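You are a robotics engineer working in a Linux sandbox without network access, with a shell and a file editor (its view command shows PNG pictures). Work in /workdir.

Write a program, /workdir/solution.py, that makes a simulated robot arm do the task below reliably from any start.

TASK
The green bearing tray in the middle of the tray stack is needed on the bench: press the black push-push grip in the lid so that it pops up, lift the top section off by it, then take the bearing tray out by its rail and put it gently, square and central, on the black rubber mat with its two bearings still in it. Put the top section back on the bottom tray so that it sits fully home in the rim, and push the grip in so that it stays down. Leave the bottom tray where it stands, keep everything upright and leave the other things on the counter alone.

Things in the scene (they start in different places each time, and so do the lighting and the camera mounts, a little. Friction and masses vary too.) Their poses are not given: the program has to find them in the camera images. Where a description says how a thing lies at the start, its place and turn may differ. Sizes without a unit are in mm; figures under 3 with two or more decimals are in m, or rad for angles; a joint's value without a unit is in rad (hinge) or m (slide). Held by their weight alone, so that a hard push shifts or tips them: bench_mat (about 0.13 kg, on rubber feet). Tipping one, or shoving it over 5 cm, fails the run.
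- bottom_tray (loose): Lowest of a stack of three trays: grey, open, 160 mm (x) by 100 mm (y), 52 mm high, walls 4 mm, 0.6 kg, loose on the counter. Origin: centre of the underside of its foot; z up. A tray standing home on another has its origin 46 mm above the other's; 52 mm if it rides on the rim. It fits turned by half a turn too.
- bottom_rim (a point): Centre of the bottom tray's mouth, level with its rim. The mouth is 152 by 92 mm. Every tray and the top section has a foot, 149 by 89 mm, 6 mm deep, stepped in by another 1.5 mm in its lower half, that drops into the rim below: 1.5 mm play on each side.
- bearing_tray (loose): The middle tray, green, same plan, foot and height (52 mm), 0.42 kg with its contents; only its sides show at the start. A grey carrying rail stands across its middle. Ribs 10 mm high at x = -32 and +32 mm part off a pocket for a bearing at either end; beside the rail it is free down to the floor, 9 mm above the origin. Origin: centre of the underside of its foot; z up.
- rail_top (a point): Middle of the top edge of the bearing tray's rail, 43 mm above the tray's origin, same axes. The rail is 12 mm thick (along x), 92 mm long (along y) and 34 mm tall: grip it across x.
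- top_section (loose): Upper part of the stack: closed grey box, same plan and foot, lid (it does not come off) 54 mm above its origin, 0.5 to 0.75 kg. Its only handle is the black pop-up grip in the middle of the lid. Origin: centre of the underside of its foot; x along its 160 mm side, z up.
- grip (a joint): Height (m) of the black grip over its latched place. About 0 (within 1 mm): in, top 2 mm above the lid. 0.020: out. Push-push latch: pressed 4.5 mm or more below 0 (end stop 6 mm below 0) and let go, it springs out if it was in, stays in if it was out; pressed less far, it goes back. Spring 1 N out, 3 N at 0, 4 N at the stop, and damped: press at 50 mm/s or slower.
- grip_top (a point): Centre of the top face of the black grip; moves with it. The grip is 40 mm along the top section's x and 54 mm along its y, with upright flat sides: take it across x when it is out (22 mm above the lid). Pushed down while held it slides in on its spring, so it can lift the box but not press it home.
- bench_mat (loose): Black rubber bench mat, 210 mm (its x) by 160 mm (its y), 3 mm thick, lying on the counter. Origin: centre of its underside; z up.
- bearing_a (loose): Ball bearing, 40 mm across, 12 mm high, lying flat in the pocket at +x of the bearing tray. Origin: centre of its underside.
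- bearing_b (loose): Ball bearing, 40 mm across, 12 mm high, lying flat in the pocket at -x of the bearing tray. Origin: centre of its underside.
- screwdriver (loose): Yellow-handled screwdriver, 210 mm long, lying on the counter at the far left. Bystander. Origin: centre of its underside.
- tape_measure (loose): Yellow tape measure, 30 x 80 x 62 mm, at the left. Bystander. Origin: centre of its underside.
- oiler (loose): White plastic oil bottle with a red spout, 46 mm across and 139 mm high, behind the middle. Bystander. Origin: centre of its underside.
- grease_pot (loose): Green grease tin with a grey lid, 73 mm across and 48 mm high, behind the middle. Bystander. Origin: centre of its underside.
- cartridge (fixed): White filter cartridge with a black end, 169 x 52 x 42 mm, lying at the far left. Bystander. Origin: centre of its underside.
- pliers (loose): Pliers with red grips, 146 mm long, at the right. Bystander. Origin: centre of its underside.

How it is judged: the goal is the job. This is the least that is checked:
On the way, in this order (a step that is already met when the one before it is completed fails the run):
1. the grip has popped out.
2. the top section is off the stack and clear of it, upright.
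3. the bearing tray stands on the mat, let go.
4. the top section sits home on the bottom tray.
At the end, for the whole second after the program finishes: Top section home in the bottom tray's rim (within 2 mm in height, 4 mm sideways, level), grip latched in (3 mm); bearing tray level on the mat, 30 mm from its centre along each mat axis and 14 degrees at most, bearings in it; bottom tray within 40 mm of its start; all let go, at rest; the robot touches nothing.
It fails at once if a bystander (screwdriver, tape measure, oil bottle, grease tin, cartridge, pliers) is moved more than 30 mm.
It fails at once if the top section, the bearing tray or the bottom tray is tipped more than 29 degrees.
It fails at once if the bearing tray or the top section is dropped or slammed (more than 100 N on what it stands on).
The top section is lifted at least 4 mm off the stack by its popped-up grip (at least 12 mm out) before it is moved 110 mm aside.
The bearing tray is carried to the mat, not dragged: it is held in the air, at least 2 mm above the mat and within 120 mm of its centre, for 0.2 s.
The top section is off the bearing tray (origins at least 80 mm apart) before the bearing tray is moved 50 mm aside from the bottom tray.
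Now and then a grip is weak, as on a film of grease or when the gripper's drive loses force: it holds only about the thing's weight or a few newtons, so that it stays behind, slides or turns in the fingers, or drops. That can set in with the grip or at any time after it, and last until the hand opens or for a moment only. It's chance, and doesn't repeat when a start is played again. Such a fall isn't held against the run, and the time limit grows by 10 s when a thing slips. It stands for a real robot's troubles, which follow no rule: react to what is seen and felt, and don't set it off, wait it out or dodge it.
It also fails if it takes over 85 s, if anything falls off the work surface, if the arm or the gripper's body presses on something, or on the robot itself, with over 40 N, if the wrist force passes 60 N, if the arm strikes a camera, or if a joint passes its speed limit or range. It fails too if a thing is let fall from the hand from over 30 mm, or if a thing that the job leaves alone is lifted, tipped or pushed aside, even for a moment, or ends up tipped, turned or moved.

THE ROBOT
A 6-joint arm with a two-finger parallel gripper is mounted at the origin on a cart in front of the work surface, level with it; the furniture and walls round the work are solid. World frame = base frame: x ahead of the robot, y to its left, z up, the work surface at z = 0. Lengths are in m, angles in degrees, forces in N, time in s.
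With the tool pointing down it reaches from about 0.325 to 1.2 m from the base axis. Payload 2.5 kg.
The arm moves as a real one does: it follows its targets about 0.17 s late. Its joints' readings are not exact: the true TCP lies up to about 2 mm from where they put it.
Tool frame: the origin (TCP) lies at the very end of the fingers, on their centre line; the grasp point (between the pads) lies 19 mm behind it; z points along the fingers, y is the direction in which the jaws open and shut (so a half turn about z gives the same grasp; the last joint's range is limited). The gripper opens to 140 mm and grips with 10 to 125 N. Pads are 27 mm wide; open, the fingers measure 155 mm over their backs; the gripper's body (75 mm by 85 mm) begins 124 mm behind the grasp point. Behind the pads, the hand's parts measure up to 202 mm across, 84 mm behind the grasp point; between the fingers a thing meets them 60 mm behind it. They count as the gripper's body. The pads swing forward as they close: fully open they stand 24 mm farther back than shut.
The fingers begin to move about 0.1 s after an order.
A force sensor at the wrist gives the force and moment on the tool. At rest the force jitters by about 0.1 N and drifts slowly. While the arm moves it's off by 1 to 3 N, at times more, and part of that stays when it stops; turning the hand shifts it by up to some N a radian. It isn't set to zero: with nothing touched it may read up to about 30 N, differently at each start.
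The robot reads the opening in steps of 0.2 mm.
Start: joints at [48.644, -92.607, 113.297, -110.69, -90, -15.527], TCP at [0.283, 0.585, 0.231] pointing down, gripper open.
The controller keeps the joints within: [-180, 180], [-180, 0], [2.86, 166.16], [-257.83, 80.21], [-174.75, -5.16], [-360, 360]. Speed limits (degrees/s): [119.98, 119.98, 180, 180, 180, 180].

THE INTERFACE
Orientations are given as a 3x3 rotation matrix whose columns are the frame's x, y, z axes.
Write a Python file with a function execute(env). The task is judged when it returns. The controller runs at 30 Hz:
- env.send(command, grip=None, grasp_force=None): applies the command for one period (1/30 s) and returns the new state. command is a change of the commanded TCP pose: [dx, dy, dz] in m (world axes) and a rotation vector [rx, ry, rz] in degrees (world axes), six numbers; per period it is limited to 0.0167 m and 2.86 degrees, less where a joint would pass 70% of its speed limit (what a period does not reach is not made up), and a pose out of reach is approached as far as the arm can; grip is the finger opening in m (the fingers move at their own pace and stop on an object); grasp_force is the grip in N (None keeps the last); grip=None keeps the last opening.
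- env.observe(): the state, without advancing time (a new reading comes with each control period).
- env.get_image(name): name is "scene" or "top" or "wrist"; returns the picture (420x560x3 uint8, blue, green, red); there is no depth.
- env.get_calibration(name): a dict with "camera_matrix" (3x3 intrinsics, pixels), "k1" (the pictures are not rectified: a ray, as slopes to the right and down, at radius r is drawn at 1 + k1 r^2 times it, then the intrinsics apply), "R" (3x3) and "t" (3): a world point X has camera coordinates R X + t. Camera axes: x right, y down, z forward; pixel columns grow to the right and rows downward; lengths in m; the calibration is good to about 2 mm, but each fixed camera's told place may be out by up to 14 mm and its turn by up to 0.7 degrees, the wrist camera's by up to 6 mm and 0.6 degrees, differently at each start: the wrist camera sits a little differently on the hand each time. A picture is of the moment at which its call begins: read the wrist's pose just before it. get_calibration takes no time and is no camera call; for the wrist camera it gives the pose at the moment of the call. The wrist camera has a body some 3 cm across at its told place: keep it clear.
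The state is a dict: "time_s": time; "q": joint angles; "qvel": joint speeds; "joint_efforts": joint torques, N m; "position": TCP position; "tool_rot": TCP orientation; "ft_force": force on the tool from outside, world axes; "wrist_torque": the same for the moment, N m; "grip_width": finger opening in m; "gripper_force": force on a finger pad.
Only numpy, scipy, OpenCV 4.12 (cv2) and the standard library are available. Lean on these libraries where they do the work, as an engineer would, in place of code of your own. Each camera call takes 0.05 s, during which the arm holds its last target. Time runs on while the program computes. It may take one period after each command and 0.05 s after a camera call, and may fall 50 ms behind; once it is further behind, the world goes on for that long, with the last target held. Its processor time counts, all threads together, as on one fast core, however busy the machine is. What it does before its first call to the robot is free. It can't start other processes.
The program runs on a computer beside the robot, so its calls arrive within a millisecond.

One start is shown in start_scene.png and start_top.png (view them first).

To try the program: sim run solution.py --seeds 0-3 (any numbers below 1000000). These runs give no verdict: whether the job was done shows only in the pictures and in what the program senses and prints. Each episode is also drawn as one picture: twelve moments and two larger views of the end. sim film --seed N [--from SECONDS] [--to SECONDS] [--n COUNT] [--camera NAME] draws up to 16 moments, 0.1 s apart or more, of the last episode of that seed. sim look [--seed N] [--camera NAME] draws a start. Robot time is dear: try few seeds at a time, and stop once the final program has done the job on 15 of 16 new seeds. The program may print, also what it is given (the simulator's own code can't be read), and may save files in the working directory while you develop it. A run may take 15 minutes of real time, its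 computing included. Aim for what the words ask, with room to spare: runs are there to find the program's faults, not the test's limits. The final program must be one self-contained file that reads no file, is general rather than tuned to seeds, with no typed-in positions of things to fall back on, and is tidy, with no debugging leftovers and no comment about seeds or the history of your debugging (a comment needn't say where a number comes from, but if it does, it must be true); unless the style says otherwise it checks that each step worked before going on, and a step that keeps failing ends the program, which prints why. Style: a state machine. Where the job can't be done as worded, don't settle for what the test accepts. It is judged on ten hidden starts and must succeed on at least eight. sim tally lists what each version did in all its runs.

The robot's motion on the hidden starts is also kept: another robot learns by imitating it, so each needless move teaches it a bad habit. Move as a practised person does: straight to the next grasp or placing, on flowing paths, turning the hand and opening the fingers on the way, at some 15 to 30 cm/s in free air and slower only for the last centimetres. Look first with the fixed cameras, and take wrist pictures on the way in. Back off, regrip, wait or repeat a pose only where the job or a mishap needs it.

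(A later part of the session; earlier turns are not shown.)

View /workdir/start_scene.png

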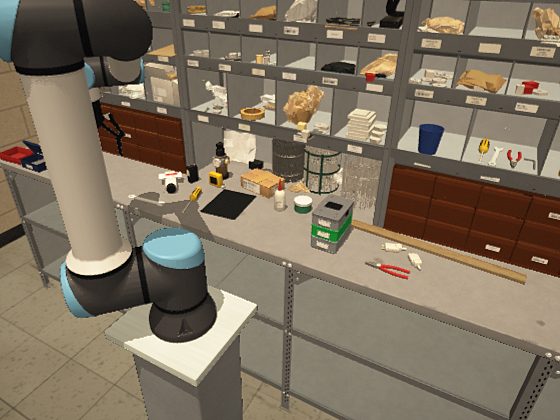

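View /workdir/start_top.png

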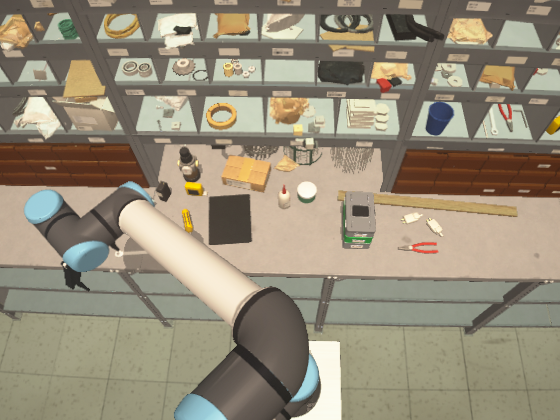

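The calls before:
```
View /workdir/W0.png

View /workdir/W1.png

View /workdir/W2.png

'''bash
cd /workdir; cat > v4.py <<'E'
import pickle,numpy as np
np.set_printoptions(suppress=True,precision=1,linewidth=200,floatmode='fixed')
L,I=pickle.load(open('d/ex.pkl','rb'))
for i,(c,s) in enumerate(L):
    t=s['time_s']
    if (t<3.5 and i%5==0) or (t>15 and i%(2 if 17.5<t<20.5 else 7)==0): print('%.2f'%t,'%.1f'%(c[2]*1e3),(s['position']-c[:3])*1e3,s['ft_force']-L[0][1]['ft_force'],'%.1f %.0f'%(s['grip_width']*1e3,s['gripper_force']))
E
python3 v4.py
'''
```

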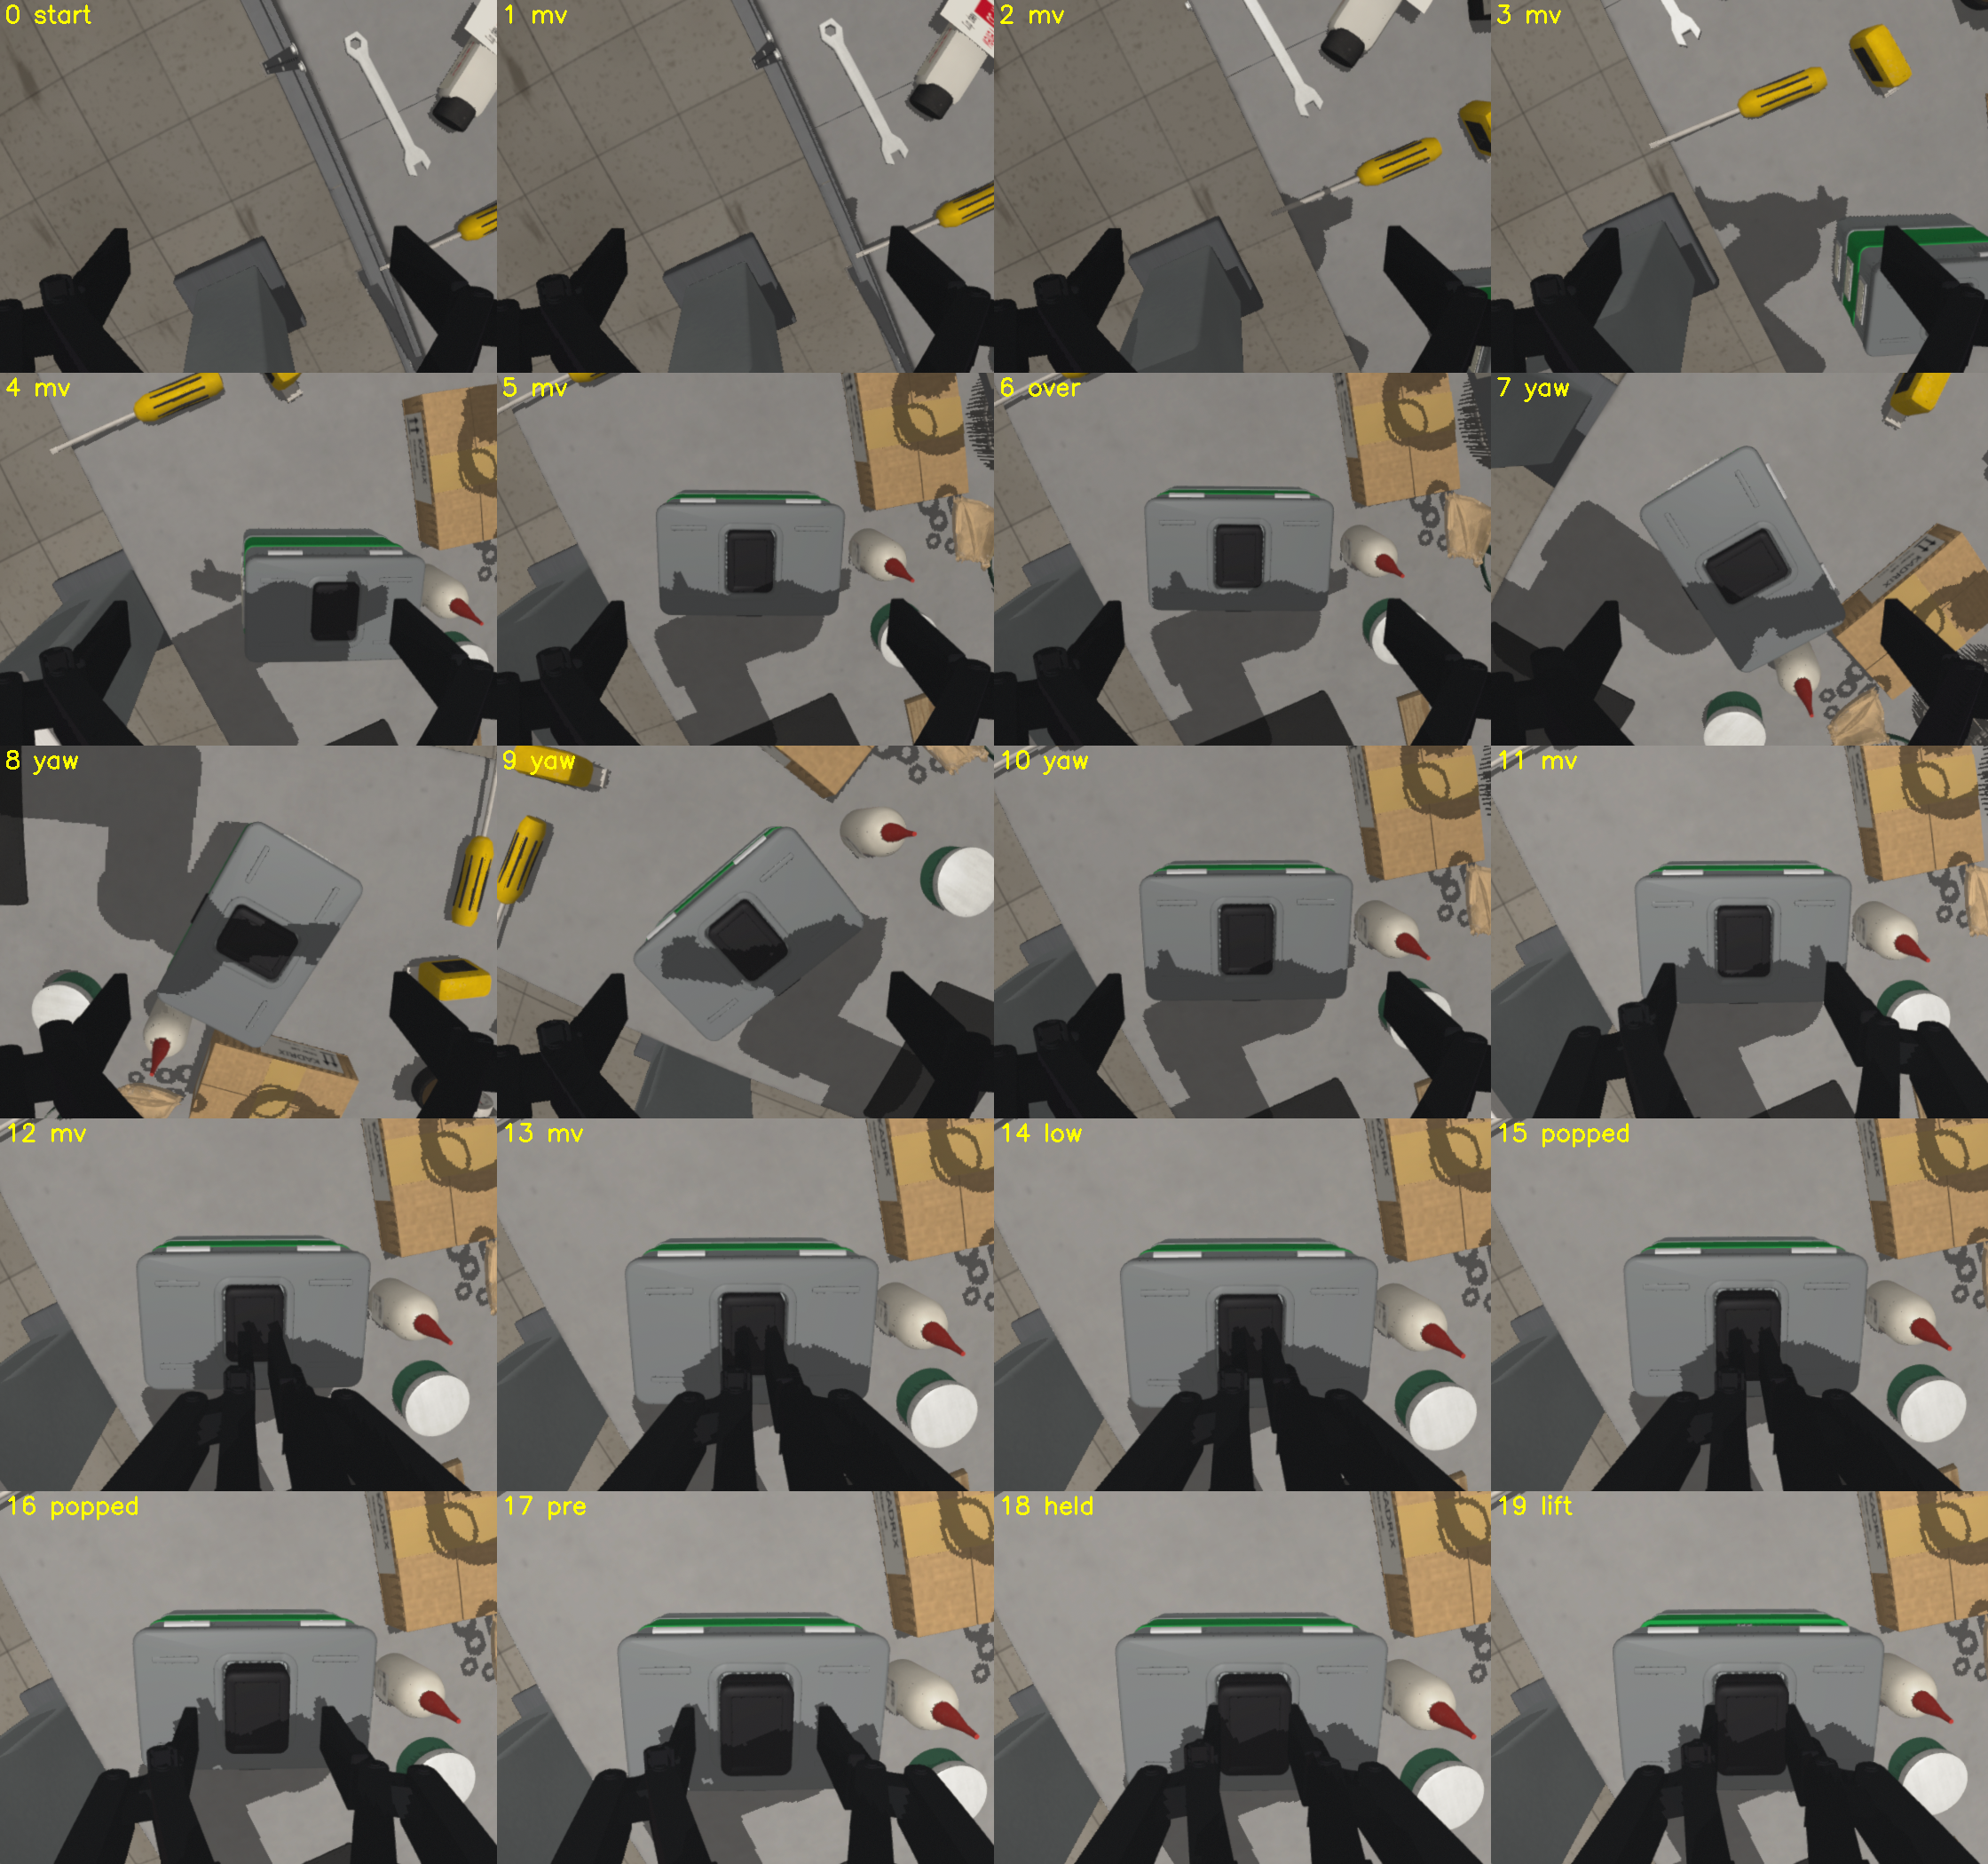

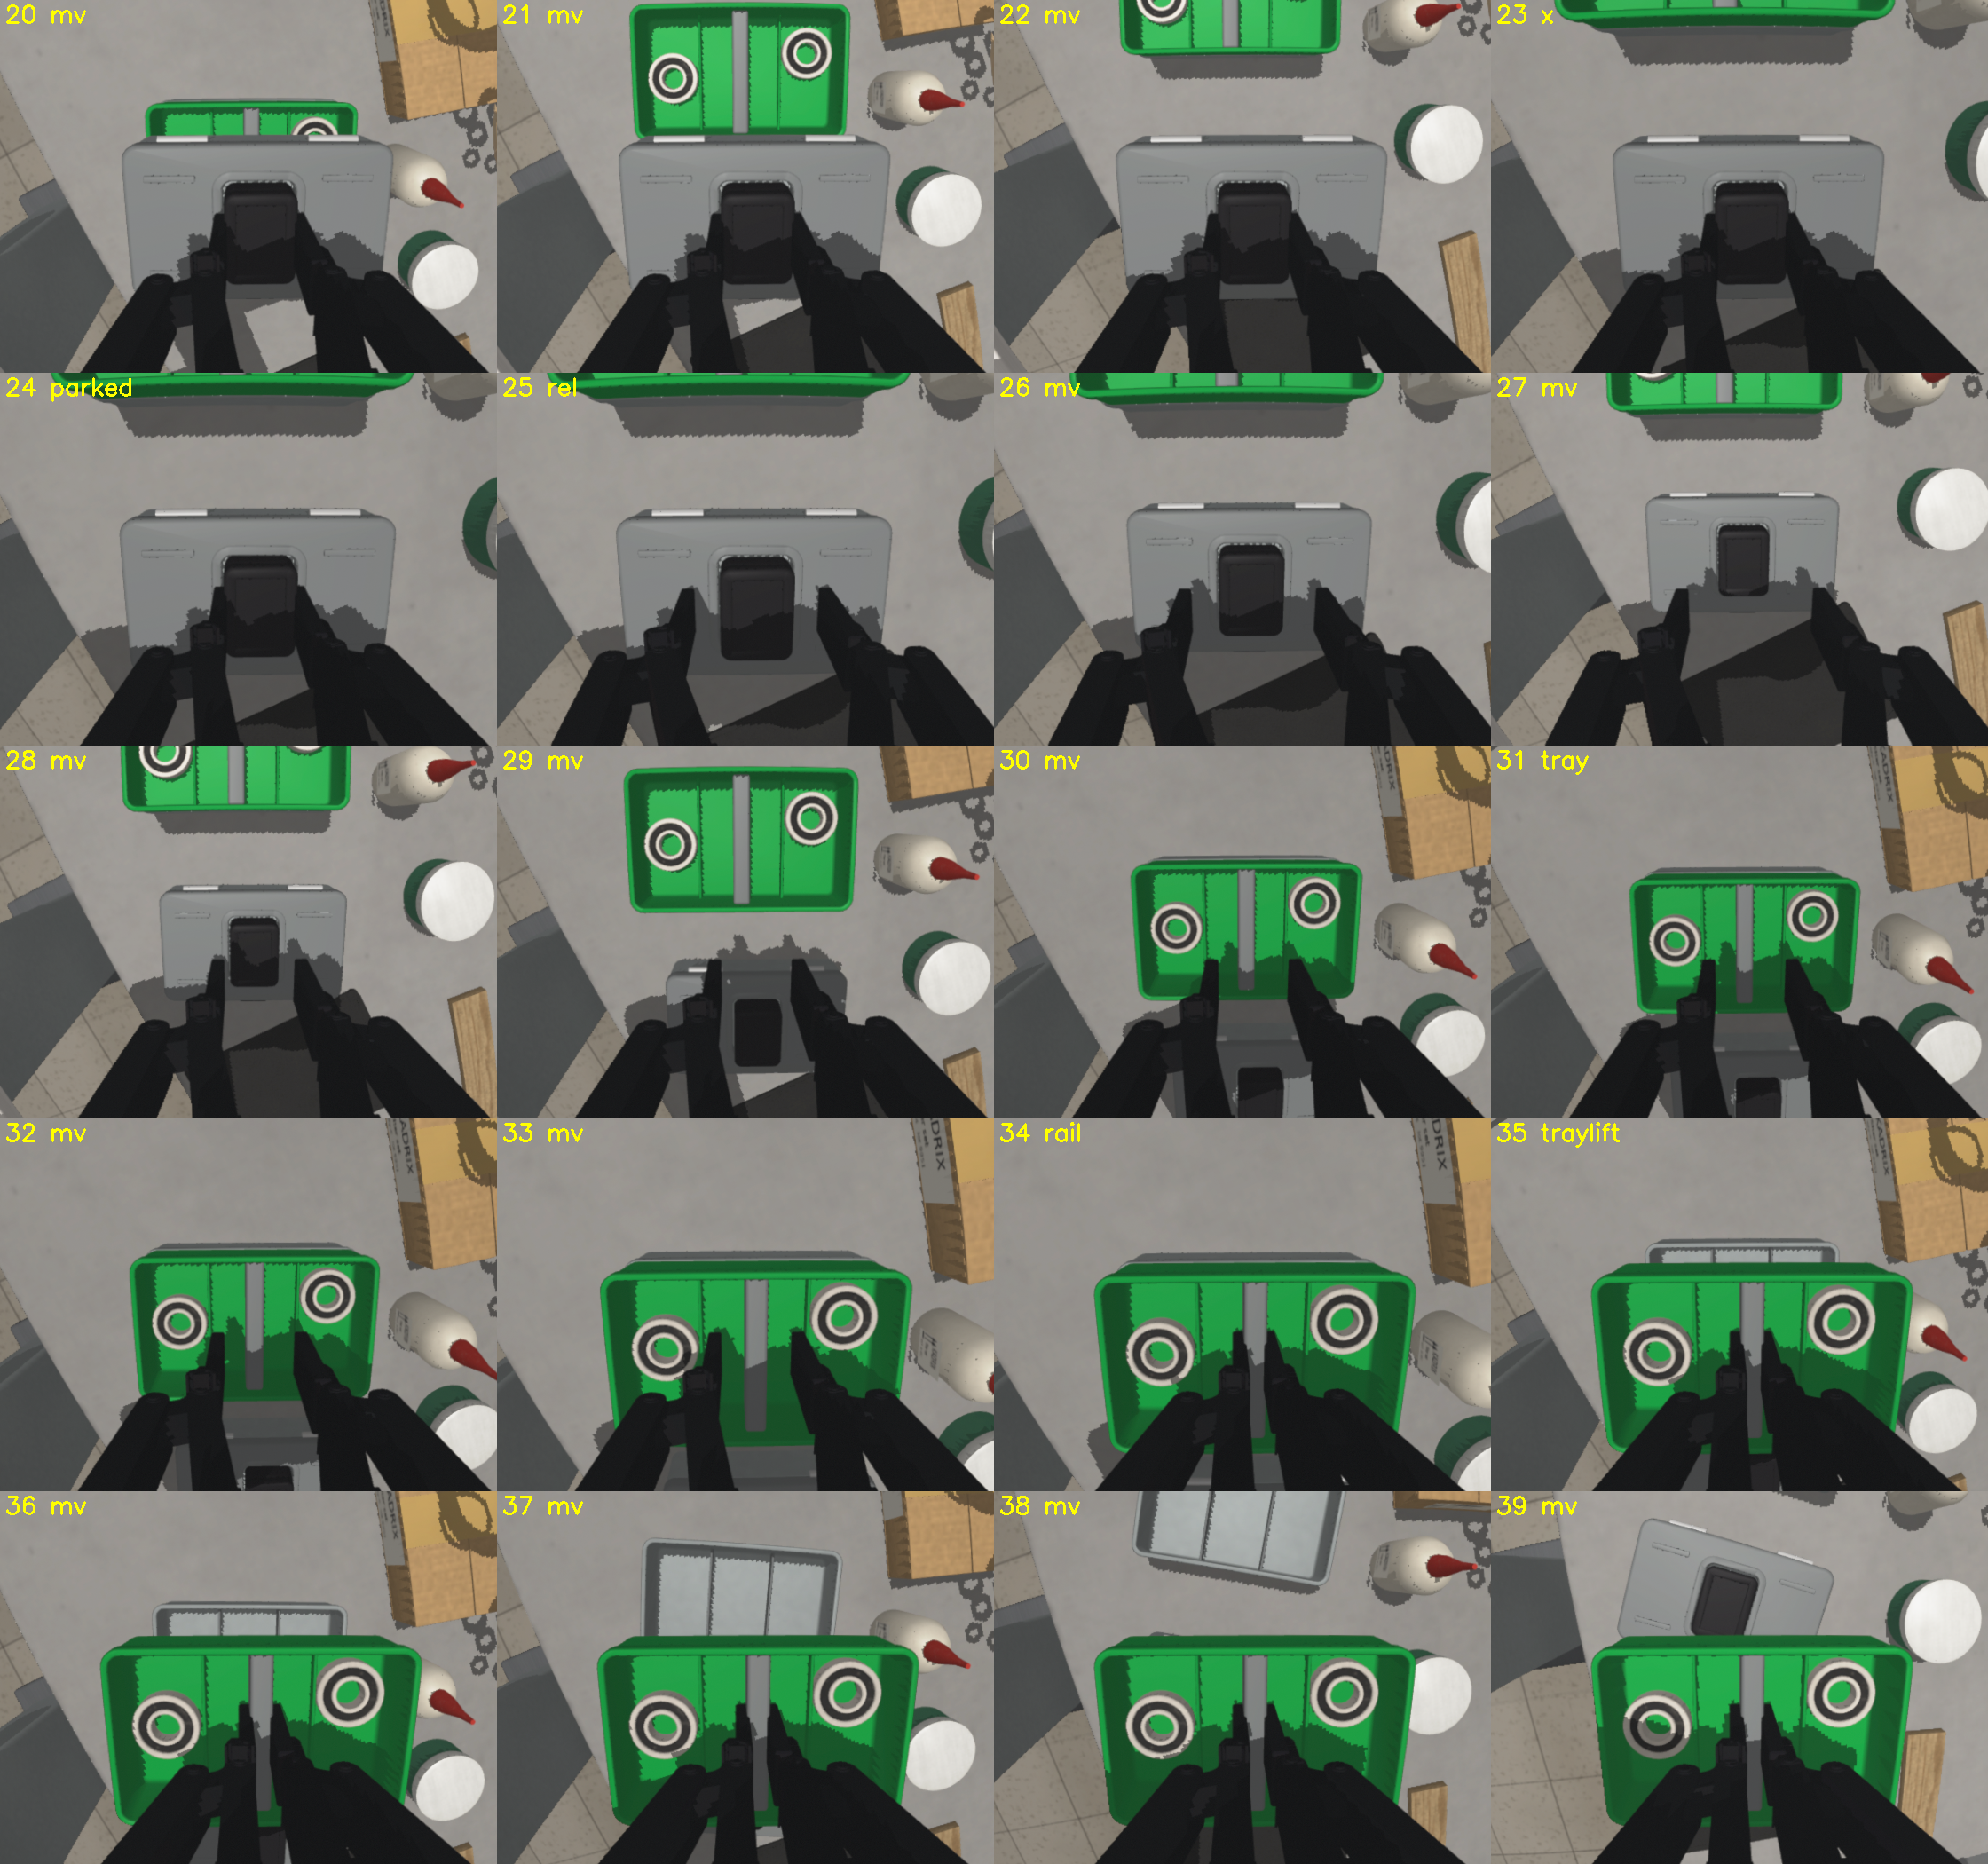

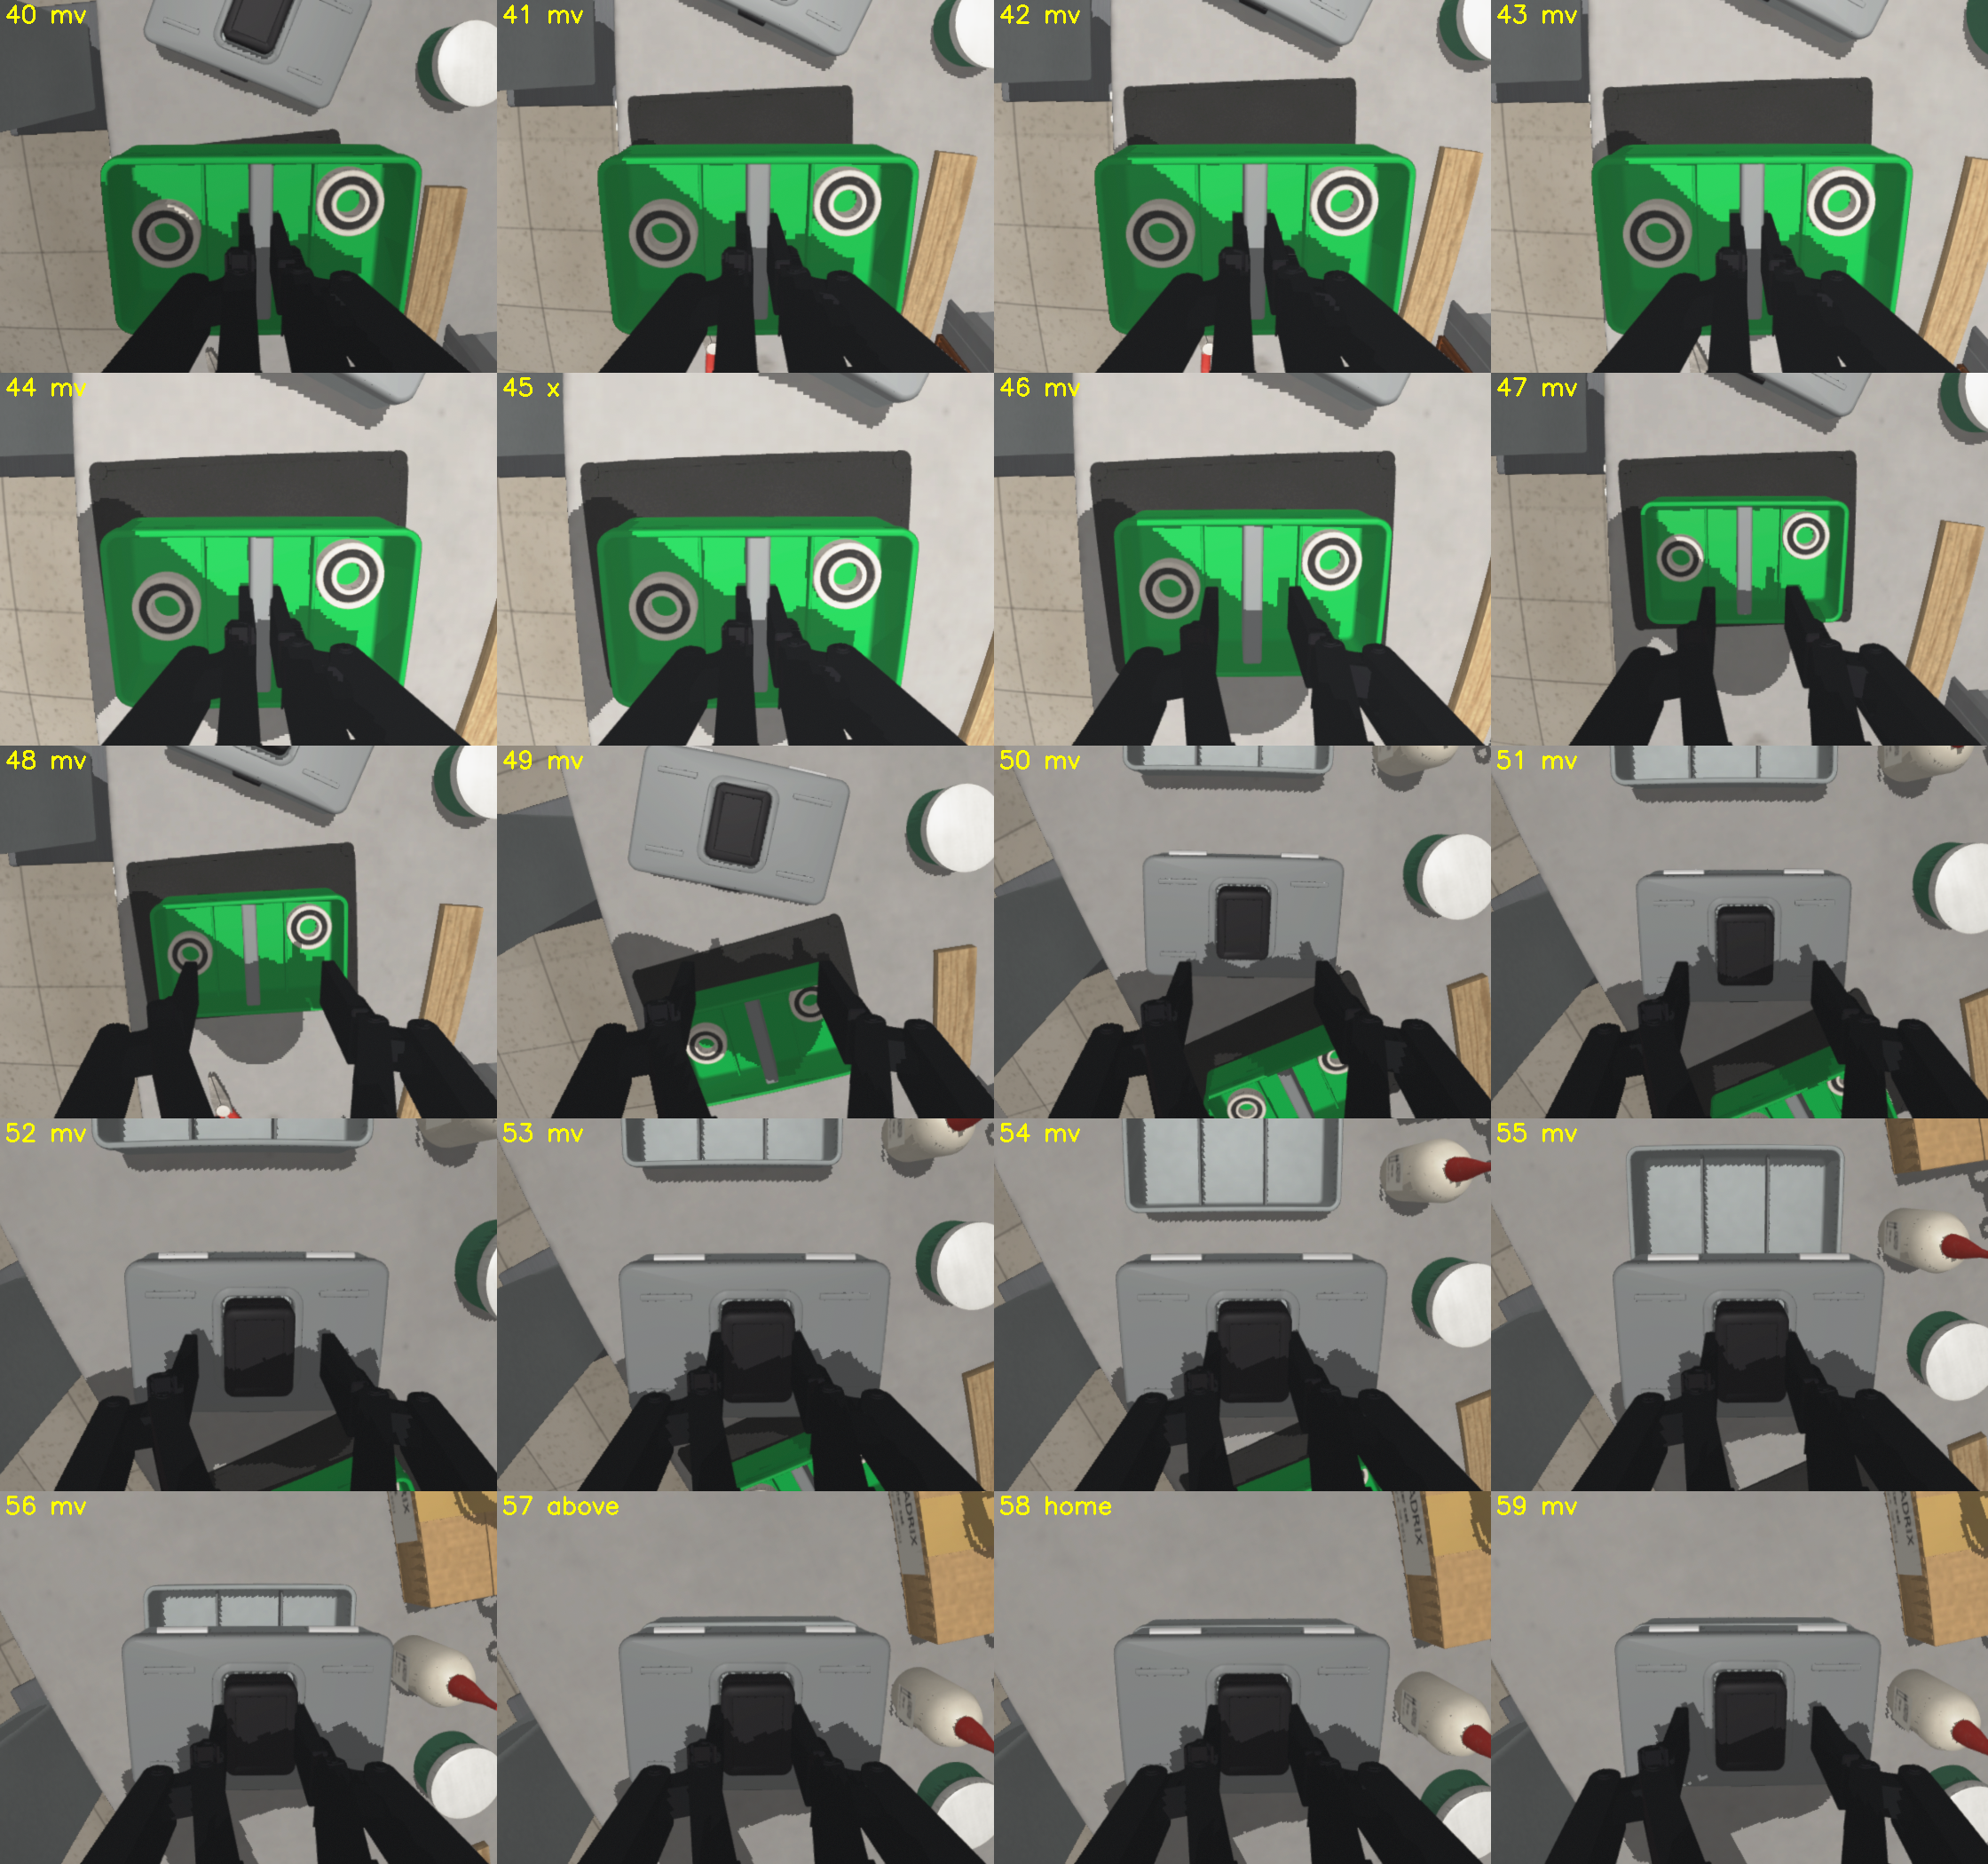

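```text
0.08 231.2 [-0.1  0.3 -0.0] [0.0 0.0 0.0] 139.9 0
0.25 231.7 [-4.6  6.7 -0.4] [-0.2  0.7 -0.1] 139.9 0
0.42 232.9 [-11.0  15.8  -1.1] [-1.1  0.7 -0.1] 139.9 0
0.63 234.6 [-12.1  17.7  -1.1] [ 0.4 -0.2 -0.5] 139.9 0
0.80 236.7 [-20.3  29.4  -1.9] [-1.1  1.1 -0.7] 139.9 0
0.97 239.2 [-24.6  36.0  -2.3] [-1.5 -0.2 -0.9] 139.9 0
1.18 241.9 [-19.4  28.8  -1.8] [ 2.0 -2.4  0.2] 139.9 0
1.35 244.7 [-27.1  39.7  -2.5] [-1.1  1.9 -1.7] 139.9 0
1.52 247.6 [-28.9  42.7  -2.7] [ 0.6  1.5 -0.4] 139.9 0
1.73 250.4 [-20.1  30.2  -1.9] [ 2.6 -1.3  0.1] 139.9 0
1.90 253.0 [-25.3  37.2  -2.4] [ 0.2  0.3 -0.0] 139.9 0
2.07 255.4 [-24.2  35.7  -2.3] [ 0.4 -0.5 -0.4] 139.9 0
2.28 257.4 [-14.4  21.5  -1.3] [ 1.9 -0.7  0.6] 139.9 0
2.45 258.9 [-14.7  21.5  -1.4] [-0.2  0.9 -0.4] 139.9 0
2.62 259.8 [-10.0  14.7  -0.9] [ 0.1 -0.4 -0.2] 139.9 0
2.83 260.0 [-2.0  3.0 -0.2] [ 0.4  0.0 -0.0] 139.9 0
3.00 260.0 [-0.3  0.4 -0.1] [-0.1 -0.2  0.0] 139.9 0
3.17 260.0 [-0.0  0.1  0.0] [-0.1  0.3 -0.3] 139.9 0
3.33 260.0 [0.0 0.0 0.0] [ 0.0  0.2 -0.2] 139.9 0
15.20 165.0 [0.0 0.0 0.0] [-0.1  0.1 -0.0] 10.1 0
15.48 164.8 [0.0 0.0 0.2] [-0.1  0.2 -0.0] 10.1 0
15.72 163.4 [0.0 0.0 1.0] [0.2 0.2 0.1] 10.1 0
15.95 162.0 [0.0 0.0 1.0] [ 0.0  0.4 -0.1] 10.1 0
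16.18 160.6 [-0.0  0.0  1.0] [-0.1  0.1  0.1] 10.1 0
16.42 159.2 [0.0 0.0 1.0] [-0.3 -0.1  0.1] 10.1 0
16.65 157.8 [-0.0  0.0  1.0] [-0.1  0.2  0.0] 10.1 0
16.88 156.4 [-0.0 -0.0  1.0] [0.2 0.1 0.0] 10.1 0
17.12 155.0 [0.0 0.0 1.0] [0.0 0.3 0.3] 10.1 0
17.35 153.6 [0.0 0.0 1.0] [-0.1  0.1 -0.2] 10.1 0
17.52 152.6 [0.0 0.0 1.0] [-0.0  0.2 -0.3] 10.1 0
17.58 152.2 [-0.0  0.0  1.0] [-0.1  0.1 -0.2] 10.1 0
17.65 151.8 [-0.0  0.0  1.0] [-0.1  0.2 -0.3] 10.1 0
17.72 151.4 [0.0 0.0 1.0] [-0.5  0.4 -0.1] 10.1 0
17.78 151.0 [0.0 0.0 1.0] [-0.2  0.2 -0.1] 10.1 0
17.85 150.6 [-0.0  0.0  1.0] [-0.0  0.4 -0.2] 10.1 0
17.92 150.2 [0.0 0.0 1.0] [-0.0  0.4 -0.1] 10.1 0
17.98 149.8 [-0.0  0.0  1.0] [-0.3  0.4 -0.0] 10.1 0
18.05 149.4 [-0.0  0.0  1.0] [-0.1  0.2  0.1] 10.1 0
18.12 149.0 [0.0 0.0 1.0] [ 0.1  0.3 -0.0] 10.1 0
18.18 148.6 [-0.0  0.0  1.0] [-0.1 -0.0 -0.2] 10.1 0
18.25 148.2 [-0.0  0.0  1.0] [-0.3 -0.0 -0.1] 10.1 0
18.32 147.8 [-0.0  0.0  1.0] [-0.0  0.1  0.0] 10.1 0
18.38 147.4 [0.0 0.0 1.0] [0.2 0.3 0.2] 10.1 0
18.45 147.0 [0.0 0.0 1.0] [-0.2  0.1  0.0] 10.1 0
18.52 146.6 [0.0 0.0 1.0] [-0.7  0.2  1.6] 10.1 1
18.58 146.2 [0.1 0.0 1.1] [-1.1  0.4  2.5] 10.1 1
18.65 145.8 [0.1 0.0 1.1] [-1.4  0.5  2.4] 10.1 1
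18.72 145.4 [0.1 0.0 1.1] [-1.3  0.4  2.7] 10.1 1
18.78 145.0 [0.1 0.0 1.1] [-1.4  0.5  2.8] 10.1 1
18.85 144.6 [0.0 0.0 1.1] [-1.5  0.5  2.6] 10.1 1
18.92 144.2 [0.0 0.1 1.1] [-1.2  0.4  2.6] 10.1 1
18.98 143.8 [0.1 0.0 1.1] [-1.3  0.2  2.6] 10.1 1
19.05 143.4 [0.1 0.0 1.2] [-1.4  0.2  2.8] 10.1 1
19.12 143.0 [0.1 0.1 1.1] [-1.6  0.3  3.1] 10.1 1
19.18 142.6 [0.1 0.0 1.1] [-1.7  0.3  3.1] 10.1 1
19.25 142.2 [0.1 0.0 1.1] [-1.8  0.4  3.0] 10.1 1
19.32 141.8 [0.0 0.1 1.1] [-1.7  0.3  2.9] 10.1 2
19.38 141.4 [0.0 0.1 1.1] [-1.7  0.3  2.9] 10.1 2
19.45 141.0 [0.1 0.0 1.1] [-1.9  0.5  3.2] 10.1 2
19.52 140.6 [0.1 0.0 1.1] [-1.7  0.3  3.3] 10.1 2
19.58 140.2 [0.0 0.0 1.1] [-1.5  0.5  3.2] 10.1 2
19.65 139.8 [0.1 0.1 1.2] [-3.9  0.9  8.7] 10.1 4
19.72 139.8 [0.2 0.1 1.0] [-5.4  0.7 13.4] 10.1 7
19.78 139.8 [0.4 0.1 1.0] [-5.6  0.8 14.8] 10.1 7
19.85 139.8 [0.5 0.1 1.0] [-6.0  0.7 15.5] 10.1 8
19.92 139.8 [0.6 0.1 1.0] [-6.0  0.6 16.0] 10.1 8
19.98 139.8 [0.6 0.1 1.0] [-6.2  0.6 16.1] 10.1 8
20.05 139.8 [0.6 0.1 1.0] [-6.1  0.7 16.1] 10.1 8
20.12 139.8 [0.6 0.1 1.0] [-6.2  0.7 16.3] 10.1 8
20.18 139.9 [0.6 0.1 0.8] [-6.1  0.7 16.2] 10.1 8
20.25 140.9 [ 0.6  0.1 -0.1] [-5.8  0.7 15.4] 10.1 8
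20.32 142.8 [ 0.5  0.0 -1.8] [-3.1  0.4  9.5] 10.1 5
20.38 145.3 [ 0.3  0.0 -3.8] [0.9 0.0 2.5] 10.1 1
20.45 148.5 [ 0.3  0.0 -5.6] [0.9 0.4 2.3] 10.1 1
20.62 157.9 [ 0.3 -0.0 -8.5] [1.7 0.1 1.0] 10.1 1
20.85 171.3 [ 0.1  0.0 -9.1] [ 0.1 -0.1  0.5] 10.1 0
21.08 179.5 [ 0.1  0.0 -5.3] [ 0.2 -0.2  0.2] 10.1 0
21.32 180.0 [ 0.1  0.0 -0.5] [-0.2  0.4 -0.1] 10.1 0
21.60 180.0 [0.0 0.0 0.0] [ 0.1  0.2 -0.0] 10.1 0
21.83 180.0 [-0.0  0.0  0.0] [-0.1  0.4  0.0] 65.7 0
22.07 180.0 [ 0.0 -0.0  0.0] [ 0.1  0.3 -0.0] 70.1 0
22.30 180.0 [0.0 0.0 0.0] [-0.0  0.4 -0.1] 70.1 0
22.58 174.0 [0.1 0.0 4.7] [-0.2  0.3  0.3] 70.1 0
22.82 161.9 [0.1 0.0 8.4] [ 0.3  0.7 -0.1] 70.1 0
23.05 152.2 [-0.0  0.0  6.4] [-0.7 -0.1  0.5] 70.1 0
23.28 151.0 [-0.1  0.0  0.9] [-0.3  0.1 -0.2] 70.1 0
23.57 151.0 [0.0 0.0 0.1] [0.1 0.2 0.0] 70.1 0
23.80 151.0 [-0.0  0.1  0.0] [-0.4  0.5  0.3] 36.9 62
24.03 151.0 [-0.0  0.0  0.0] [-0.4  0.3  0.3] 36.9 62
24.27 151.0 [-0.0  0.0  0.0] [-0.4  0.4  0.4] 36.9 62
24.50 151.0 [0.0 0.0 0.0] [-0.4  0.3  0.3] 36.9 62
24.78 151.1 [ 0.0  0.0 -0.1] [-0.5  0.4  0.3] 36.9 62
25.02 158.5 [-0.5  0.0 -5.9] [-0.4 -0.1 -8.0] 36.9 61
25.25 170.8 [-0.6  0.0 -9.1] [ 0.6 -0.8 -7.0] 36.9 61
25.48 179.4 [-0.5  0.1 -6.2] [ 0.1  0.4 -7.0] 36.9 61
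25.72 180.0 [-0.5  0.1 -1.2] [-0.3  0.4 -7.0] 36.9 61
25.95 180.0 [-0.6  0.1 -0.7] [-0.0  0.3 -7.0] 36.9 61
26.23 180.0 [ 1.2  5.0 -0.7] [ 0.1  0.7 -7.1] 36.9 61
26.47 180.0 [ 6.7 20.9 -0.6] [ 0.7  1.0 -7.0] 36.9 61
26.75 180.0 [ 9.5 28.5 -0.6] [-0.2  0.1 -7.5] 36.9 61
27.03 180.0 [ 7.0 20.9 -0.6] [-1.3 -3.2 -6.6] 36.9 61
27.27 180.0 [ 6.2 18.9 -0.6] [ 0.3 -0.4 -7.4] 36.9 61
27.55 176.9 [0.2 2.1 2.4] [-0.2 -0.1 -7.1] 36.9 61
27.78 151.5 [-0.2  0.2 17.6] [-0.2  0.9 -5.8] 36.9 61
28.02 114.1 [-0.2  0.2 25.2] [ 0.8  0.4 -6.7] 36.9 61
28.25 81.4 [-0.4  0.2 21.4] [-0.7 -0.2 -8.1] 36.9 61
28.48 70.0 [-0.7  0.3  6.2] [-0.8 -0.0 -8.5] 36.9 61
28.72 70.0 [-0.7  0.3 -0.1] [ 0.1  0.5 -7.3] 36.9 61
28.95 70.0 [-0.6  0.2 -0.5] [ 0.0  0.4 -7.1] 36.9 61
29.23 69.0 [-0.6  0.2  0.3] [-0.0  0.1 -7.1] 36.9 61
29.47 66.4 [-0.6  0.2  1.3] [-0.0  0.4 -7.0] 36.9 61
29.70 63.0 [-0.6  0.2  1.8] [ 0.2  0.2 -7.5] 36.9 61
29.93 59.6 [-0.6  0.2  1.8] [ 0.0  0.5 -7.1] 36.9 61
30.17 57.0 [-0.3  0.1  1.6] [-2.4  0.9  0.7] 36.9 62
30.40 56.0 [-0.3  0.1  0.5] [-2.5  1.1  0.6] 36.9 62
30.63 56.0 [-0.3  0.1 -0.1] [-2.9  1.0  0.8] 36.9 62
30.92 56.0 [-0.3  0.1 -0.2] [-2.8  1.1  0.8] 36.9 62
31.15 56.0 [0.0 0.0 0.0] [0.0 0.1 0.1] 70.1 0
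31.38 56.0 [-0.0  0.0  0.0] [0.1 0.2 0.1] 70.1 0
31.67 64.4 [-0.1  0.1 -7.5] [ 0.2  0.3 -0.5] 70.1 0
31.90 96.1 [ -0.2   0.1 -22.4] [-0.3  0.2 -1.2] 70.1 0
32.18 135.3 [  0.2  -0.0 -23.5] [ 0.0  0.6 -0.0] 70.1 0
32.42 164.5 [  0.2  -0.1 -19.3] [-0.5 -0.1  1.0] 70.1 0
32.70 169.6 [-0.8 -3.0 -1.4] [0.1 0.1 0.7] 70.1 0
32.93 166.2 [ -6.5 -18.9   2.3] [-0.2 -1.2 -0.3] 40.1 0
33.22 160.8 [ -9.3 -27.2   3.5] [1.1 0.2 0.0] 40.1 0
33.45 155.2 [-10.2 -30.4   4.0] [-0.3  1.2  0.0] 40.1 0
33.73 151.1 [ -7.0 -20.6   2.7] [-0.1  0.4 -0.3] 40.1 0
34.02 150.0 [-1.0 -2.9  0.4] [-0.2  0.6  0.8] 40.1 0
34.25 150.0 [-0.1 -0.1  0.0] [-0.1  0.1  0.0] 40.1 0
34.53 149.7 [0.0 0.0 0.3] [-0.1  0.1  0.0] 40.1 0
34.77 135.3 [ 0.2  0.0 10.9] [0.3 0.6 0.8] 40.1 0
35.00 108.0 [ 0.2  0.0 19.0] [-0.2 -0.5 -0.4] 40.1 0
35.28 80.7 [ 0.2  0.0 17.8] [-0.8  0.1  1.0] 40.1 0
35.52 66.3 [-0.0  0.0  9.2] [-0.1 -0.0 -0.1] 40.1 0
35.80 66.0 [-0.1  0.0  0.4] [ 0.0  0.2 -0.1] 40.1 0
36.03 66.0 [-0.0  0.0  0.0] [-0.2  0.2  0.1] 34.1 0
36.27 66.0 [ 0.3 -0.0  0.3] [0.0 0.1 3.4] 9.2 61
36.50 66.0 [ 0.3 -0.0  0.3] [0.1 0.2 3.3] 9.2 61
36.73 66.0 [0.3 0.0 0.3] [0.1 0.3 3.3] 9.2 61
37.02 67.2 [ 0.3  0.0 -0.9] [0.6 0.2 2.5] 9.2 61
37.25 86.3 [ -0.5   0.0 -14.3] [-0.2 -0.2 -4.6] 9.2 60
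37.48 117.7 [ -0.4   0.0 -22.2] [-0.6 -0.4 -5.3] 9.2 60
37.72 147.0 [ -0.1   0.0 -20.2] [ 0.1 -0.3 -3.7] 9.2 60
37.95 160.0 [-0.1  0.1 -8.4] [ 0.6 -0.1 -2.8] 9.2 60
38.18 160.0 [-0.2  0.1 -0.9] [-0.1  0.1 -3.8] 9.2 60
38.42 160.0 [-0.3  0.0 -0.4] [ 0.1  0.1 -4.1] 9.2 60
38.70 160.0 [ 1.4  8.1 -0.4] [ 0.6  0.9 -4.5] 9.2 60
38.98 160.0 [ 3.9 19.6 -0.4] [ 0.6  2.0 -4.2] 9.2 60
39.22 160.0 [ 7.1 33.4 -0.3] [-1.4  1.9 -4.3] 9.2 60
39.50 160.0 [ 8.3 38.5 -0.3] [-1.2  1.0 -4.6] 9.2 60
39.78 160.0 [ 7.9 36.5 -0.3] [-1.2  0.1 -4.6] 9.2 60
40.07 160.0 [ 6.1 27.6 -0.3] [-2.0 -2.2 -4.4] 9.2 60
40.30 160.0 [ 6.6 30.7 -0.4] [-1.4  1.5 -4.5] 9.2 60
40.58 160.0 [ 3.6 17.4 -0.3] [-0.7 -0.1 -4.7] 9.2 60
40.87 158.4 [0.3 2.6 1.2] [-1.2 -0.3 -4.0] 9.2 60
41.10 133.0 [ 0.0  0.2 18.2] [-1.2 -0.0 -2.6] 9.2 60
41.38 91.3 [ 0.0 -0.0 27.2] [-0.2 -0.1 -3.4] 9.2 60
41.67 52.2 [-0.3  0.2 20.7] [-1.0 -0.3 -4.0] 9.2 60
41.90 35.0 [-0.3  0.2 10.0] [-1.0 -0.5 -4.5] 9.2 60
42.18 35.0 [-0.4  0.3  0.1] [-0.8  0.1 -4.2] 9.2 60
42.42 35.0 [-0.3  0.3 -0.2] [-1.0  0.0 -4.2] 9.2 60
42.70 33.2 [-0.3  0.2  1.0] [-0.8  0.2 -4.0] 9.2 60
42.93 31.1 [-0.3  0.2  1.2] [-1.1  0.3 -4.2] 9.2 60
43.17 29.0 [-0.3  0.3  1.2] [-0.7  0.4 -4.1] 9.2 60
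43.40 26.9 [-0.3  0.3  1.2] [-0.8  0.1 -4.1] 9.2 60
43.63 24.8 [-0.3  0.3  1.2] [-0.9  0.0 -4.1] 9.2 60
43.87 22.7 [-0.3  0.3  1.2] [-2.0  0.2 -2.2] 9.2 60
44.10 22.4 [ 0.4 -0.2  1.0] [-15.0  10.5  36.0] 9.2 64
44.33 22.4 [ 0.5 -0.3  1.1] [-16.0  11.0  37.9] 9.2 64
44.57 22.4 [ 0.2 -0.1  0.5] [-1.2  0.3 -0.3] 23.1 0
44.80 22.4 [0.0 0.0 0.0] [-1.1  0.1  0.1] 40.1 0
45.03 22.8 [-0.0  0.1 -0.4] [-1.1  0.1  0.2] 40.1 0
45.27 44.8 [ -0.2   0.2 -16.4] [-1.1  0.4 -0.7] 40.1 0
45.50 86.2 [  0.0  -0.0 -28.9] [-1.2 -1.1 -0.4] 40.1 0
45.78 127.6 [  0.1  -0.1 -27.1] [-1.4  0.1  0.1] 40.1 0
46.02 149.6 [  0.3  -0.2 -14.0] [-0.2 -0.1  0.5] 40.1 0
46.30 150.0 [ -1.1 -11.8  -0.6] [-1.0 -1.2 -0.2] 62.3 0
46.58 150.0 [ -2.1 -21.9   0.0] [-0.2  0.3  0.6] 70.1 0
46.82 150.0 [ -3.5 -36.7   0.0] [-2.2 -0.7  0.1] 70.1 0
47.10 150.0 [ -2.6 -27.2   0.0] [-0.8  0.3  1.1] 70.1 0
47.33 150.0 [ -1.7 -17.9   0.1] [ 0.9  1.0 -0.1] 70.1 0
47.62 143.3 [-0.0 -1.1  6.1] [-0.3  0.3  0.4] 70.1 0
47.85 118.0 [ 0.2 -0.1 17.8] [0.7 0.3 0.4] 70.1 0
48.13 86.7 [ 0.1 -0.0 18.7] [0.2 0.2 0.3] 70.1 0
48.37 63.4 [ 0.1 -0.0 15.4] [ 0.4  0.3 -0.5] 70.1 0
48.65 59.0 [-0.2  0.1  1.5] [ 0.1 -0.5 -0.2] 70.1 0
48.88 59.0 [-0.0  0.0  0.1] [0.0 0.2 0.0] 70.1 0
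49.12 59.0 [-0.0  0.0  0.0] [-0.8  0.6  0.6] 36.9 62
49.35 59.0 [-0.0  0.0 -0.0] [-0.6  0.6  0.4] 36.9 62
49.58 59.0 [-0.1  0.1 -0.0] [-0.6  0.5  0.5] 36.9 62
49.82 59.0 [-0.0  0.1  0.0] [-0.5  0.5  0.5] 36.9 62
50.05 66.9 [-0.2  0.1 -6.7] [ 0.4  0.4 -8.0] 36.9 61
50.28 89.4 [ -0.7   0.3 -16.4] [ 0.4  0.1 -7.9] 36.9 61
50.52 115.3 [ -0.5   0.2 -18.3] [-0.7  0.0 -8.0] 36.9 61
50.75 132.9 [ -0.4   0.2 -12.2] [ 0.4  0.4 -6.3] 36.9 61
50.98 135.0 [-2.1 -4.8 -2.1] [-0.4 -0.2 -7.0] 36.9 61
51.27 135.0 [ -6.8 -17.9  -0.6] [-0.0 -0.8 -6.5] 36.9 61
51.55 135.0 [ -8.5 -23.1  -0.5] [-0.0  0.7 -7.6] 36.9 61
51.83 135.0 [ -7.6 -20.8  -0.5] [ 0.8  1.9 -6.9] 36.9 61
52.07 135.0 [ -7.0 -18.9  -0.5] [-0.0  0.8 -7.4] 36.9 61
52.35 133.7 [-1.5 -2.6  0.6] [-0.0  0.9 -7.2] 36.9 61
52.58 125.1 [-0.6 -0.1  5.4] [ 0.0  0.0 -6.8] 36.9 61
52.82 118.2 [-0.6  0.1  3.7] [ 0.2  0.1 -7.3] 36.9 61
53.05 118.0 [-0.7  0.1 -0.3] [-0.0  0.1 -7.1] 36.9 61
53.28 118.0 [-0.7  0.1 -0.6] [ 0.0  0.2 -7.0] 36.9 61
53.57 117.5 [-0.6  0.1 -0.2] [-0.0  0.2 -7.0] 36.9 61
53.80 115.5 [-0.6  0.1  0.8] [-0.2  0.3 -7.1] 36.9 61
54.03 112.5 [-0.6  0.1  1.5] [-0.1  0.3 -6.8] 36.9 61
54.27 109.0 [-0.6  0.1  1.8] [ 0.2  0.1 -6.7] 36.9 61
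54.50 105.7 [-0.6  0.1  1.7] [-0.0  0.4 -7.3] 36.9 61
54.73 103.2 [-0.3  0.1  1.5] [-2.7  0.4  0.6] 36.9 62
54.97 102.0 [-0.3  0.0  0.7] [-2.8  0.3  0.7] 36.9 62
55.20 102.0 [-0.3  0.0 -0.1] [-2.6  0.3  0.7] 36.9 62
55.43 102.0 [-0.3  0.0 -0.1] [-2.7  0.3  0.7] 36.9 62
55.72 102.0 [-0.1  0.1 -0.1] [0.1 0.2 0.1] 50.8 0
55.95 102.0 [0.0 0.0 0.0] [-0.0  0.2  0.0] 70.1 0
56.18 102.3 [-0.0  0.0 -0.3] [-0.1  0.2 -0.1] 70.1 0
56.42 119.2 [ -0.2   0.0 -12.6] [ 0.2 -0.0 -0.5] 70.1 0
56.70 151.0 [ -0.1   0.0 -20.6] [ 0.5  0.4 -0.4] 70.1 0
56.98 182.8 [  0.4   0.0 -16.0] [-0.5  0.3  0.8] 70.1 0
57.22 199.7 [  0.2   0.0 -10.3] [-0.2 -0.0 -0.1] 70.1 0
```

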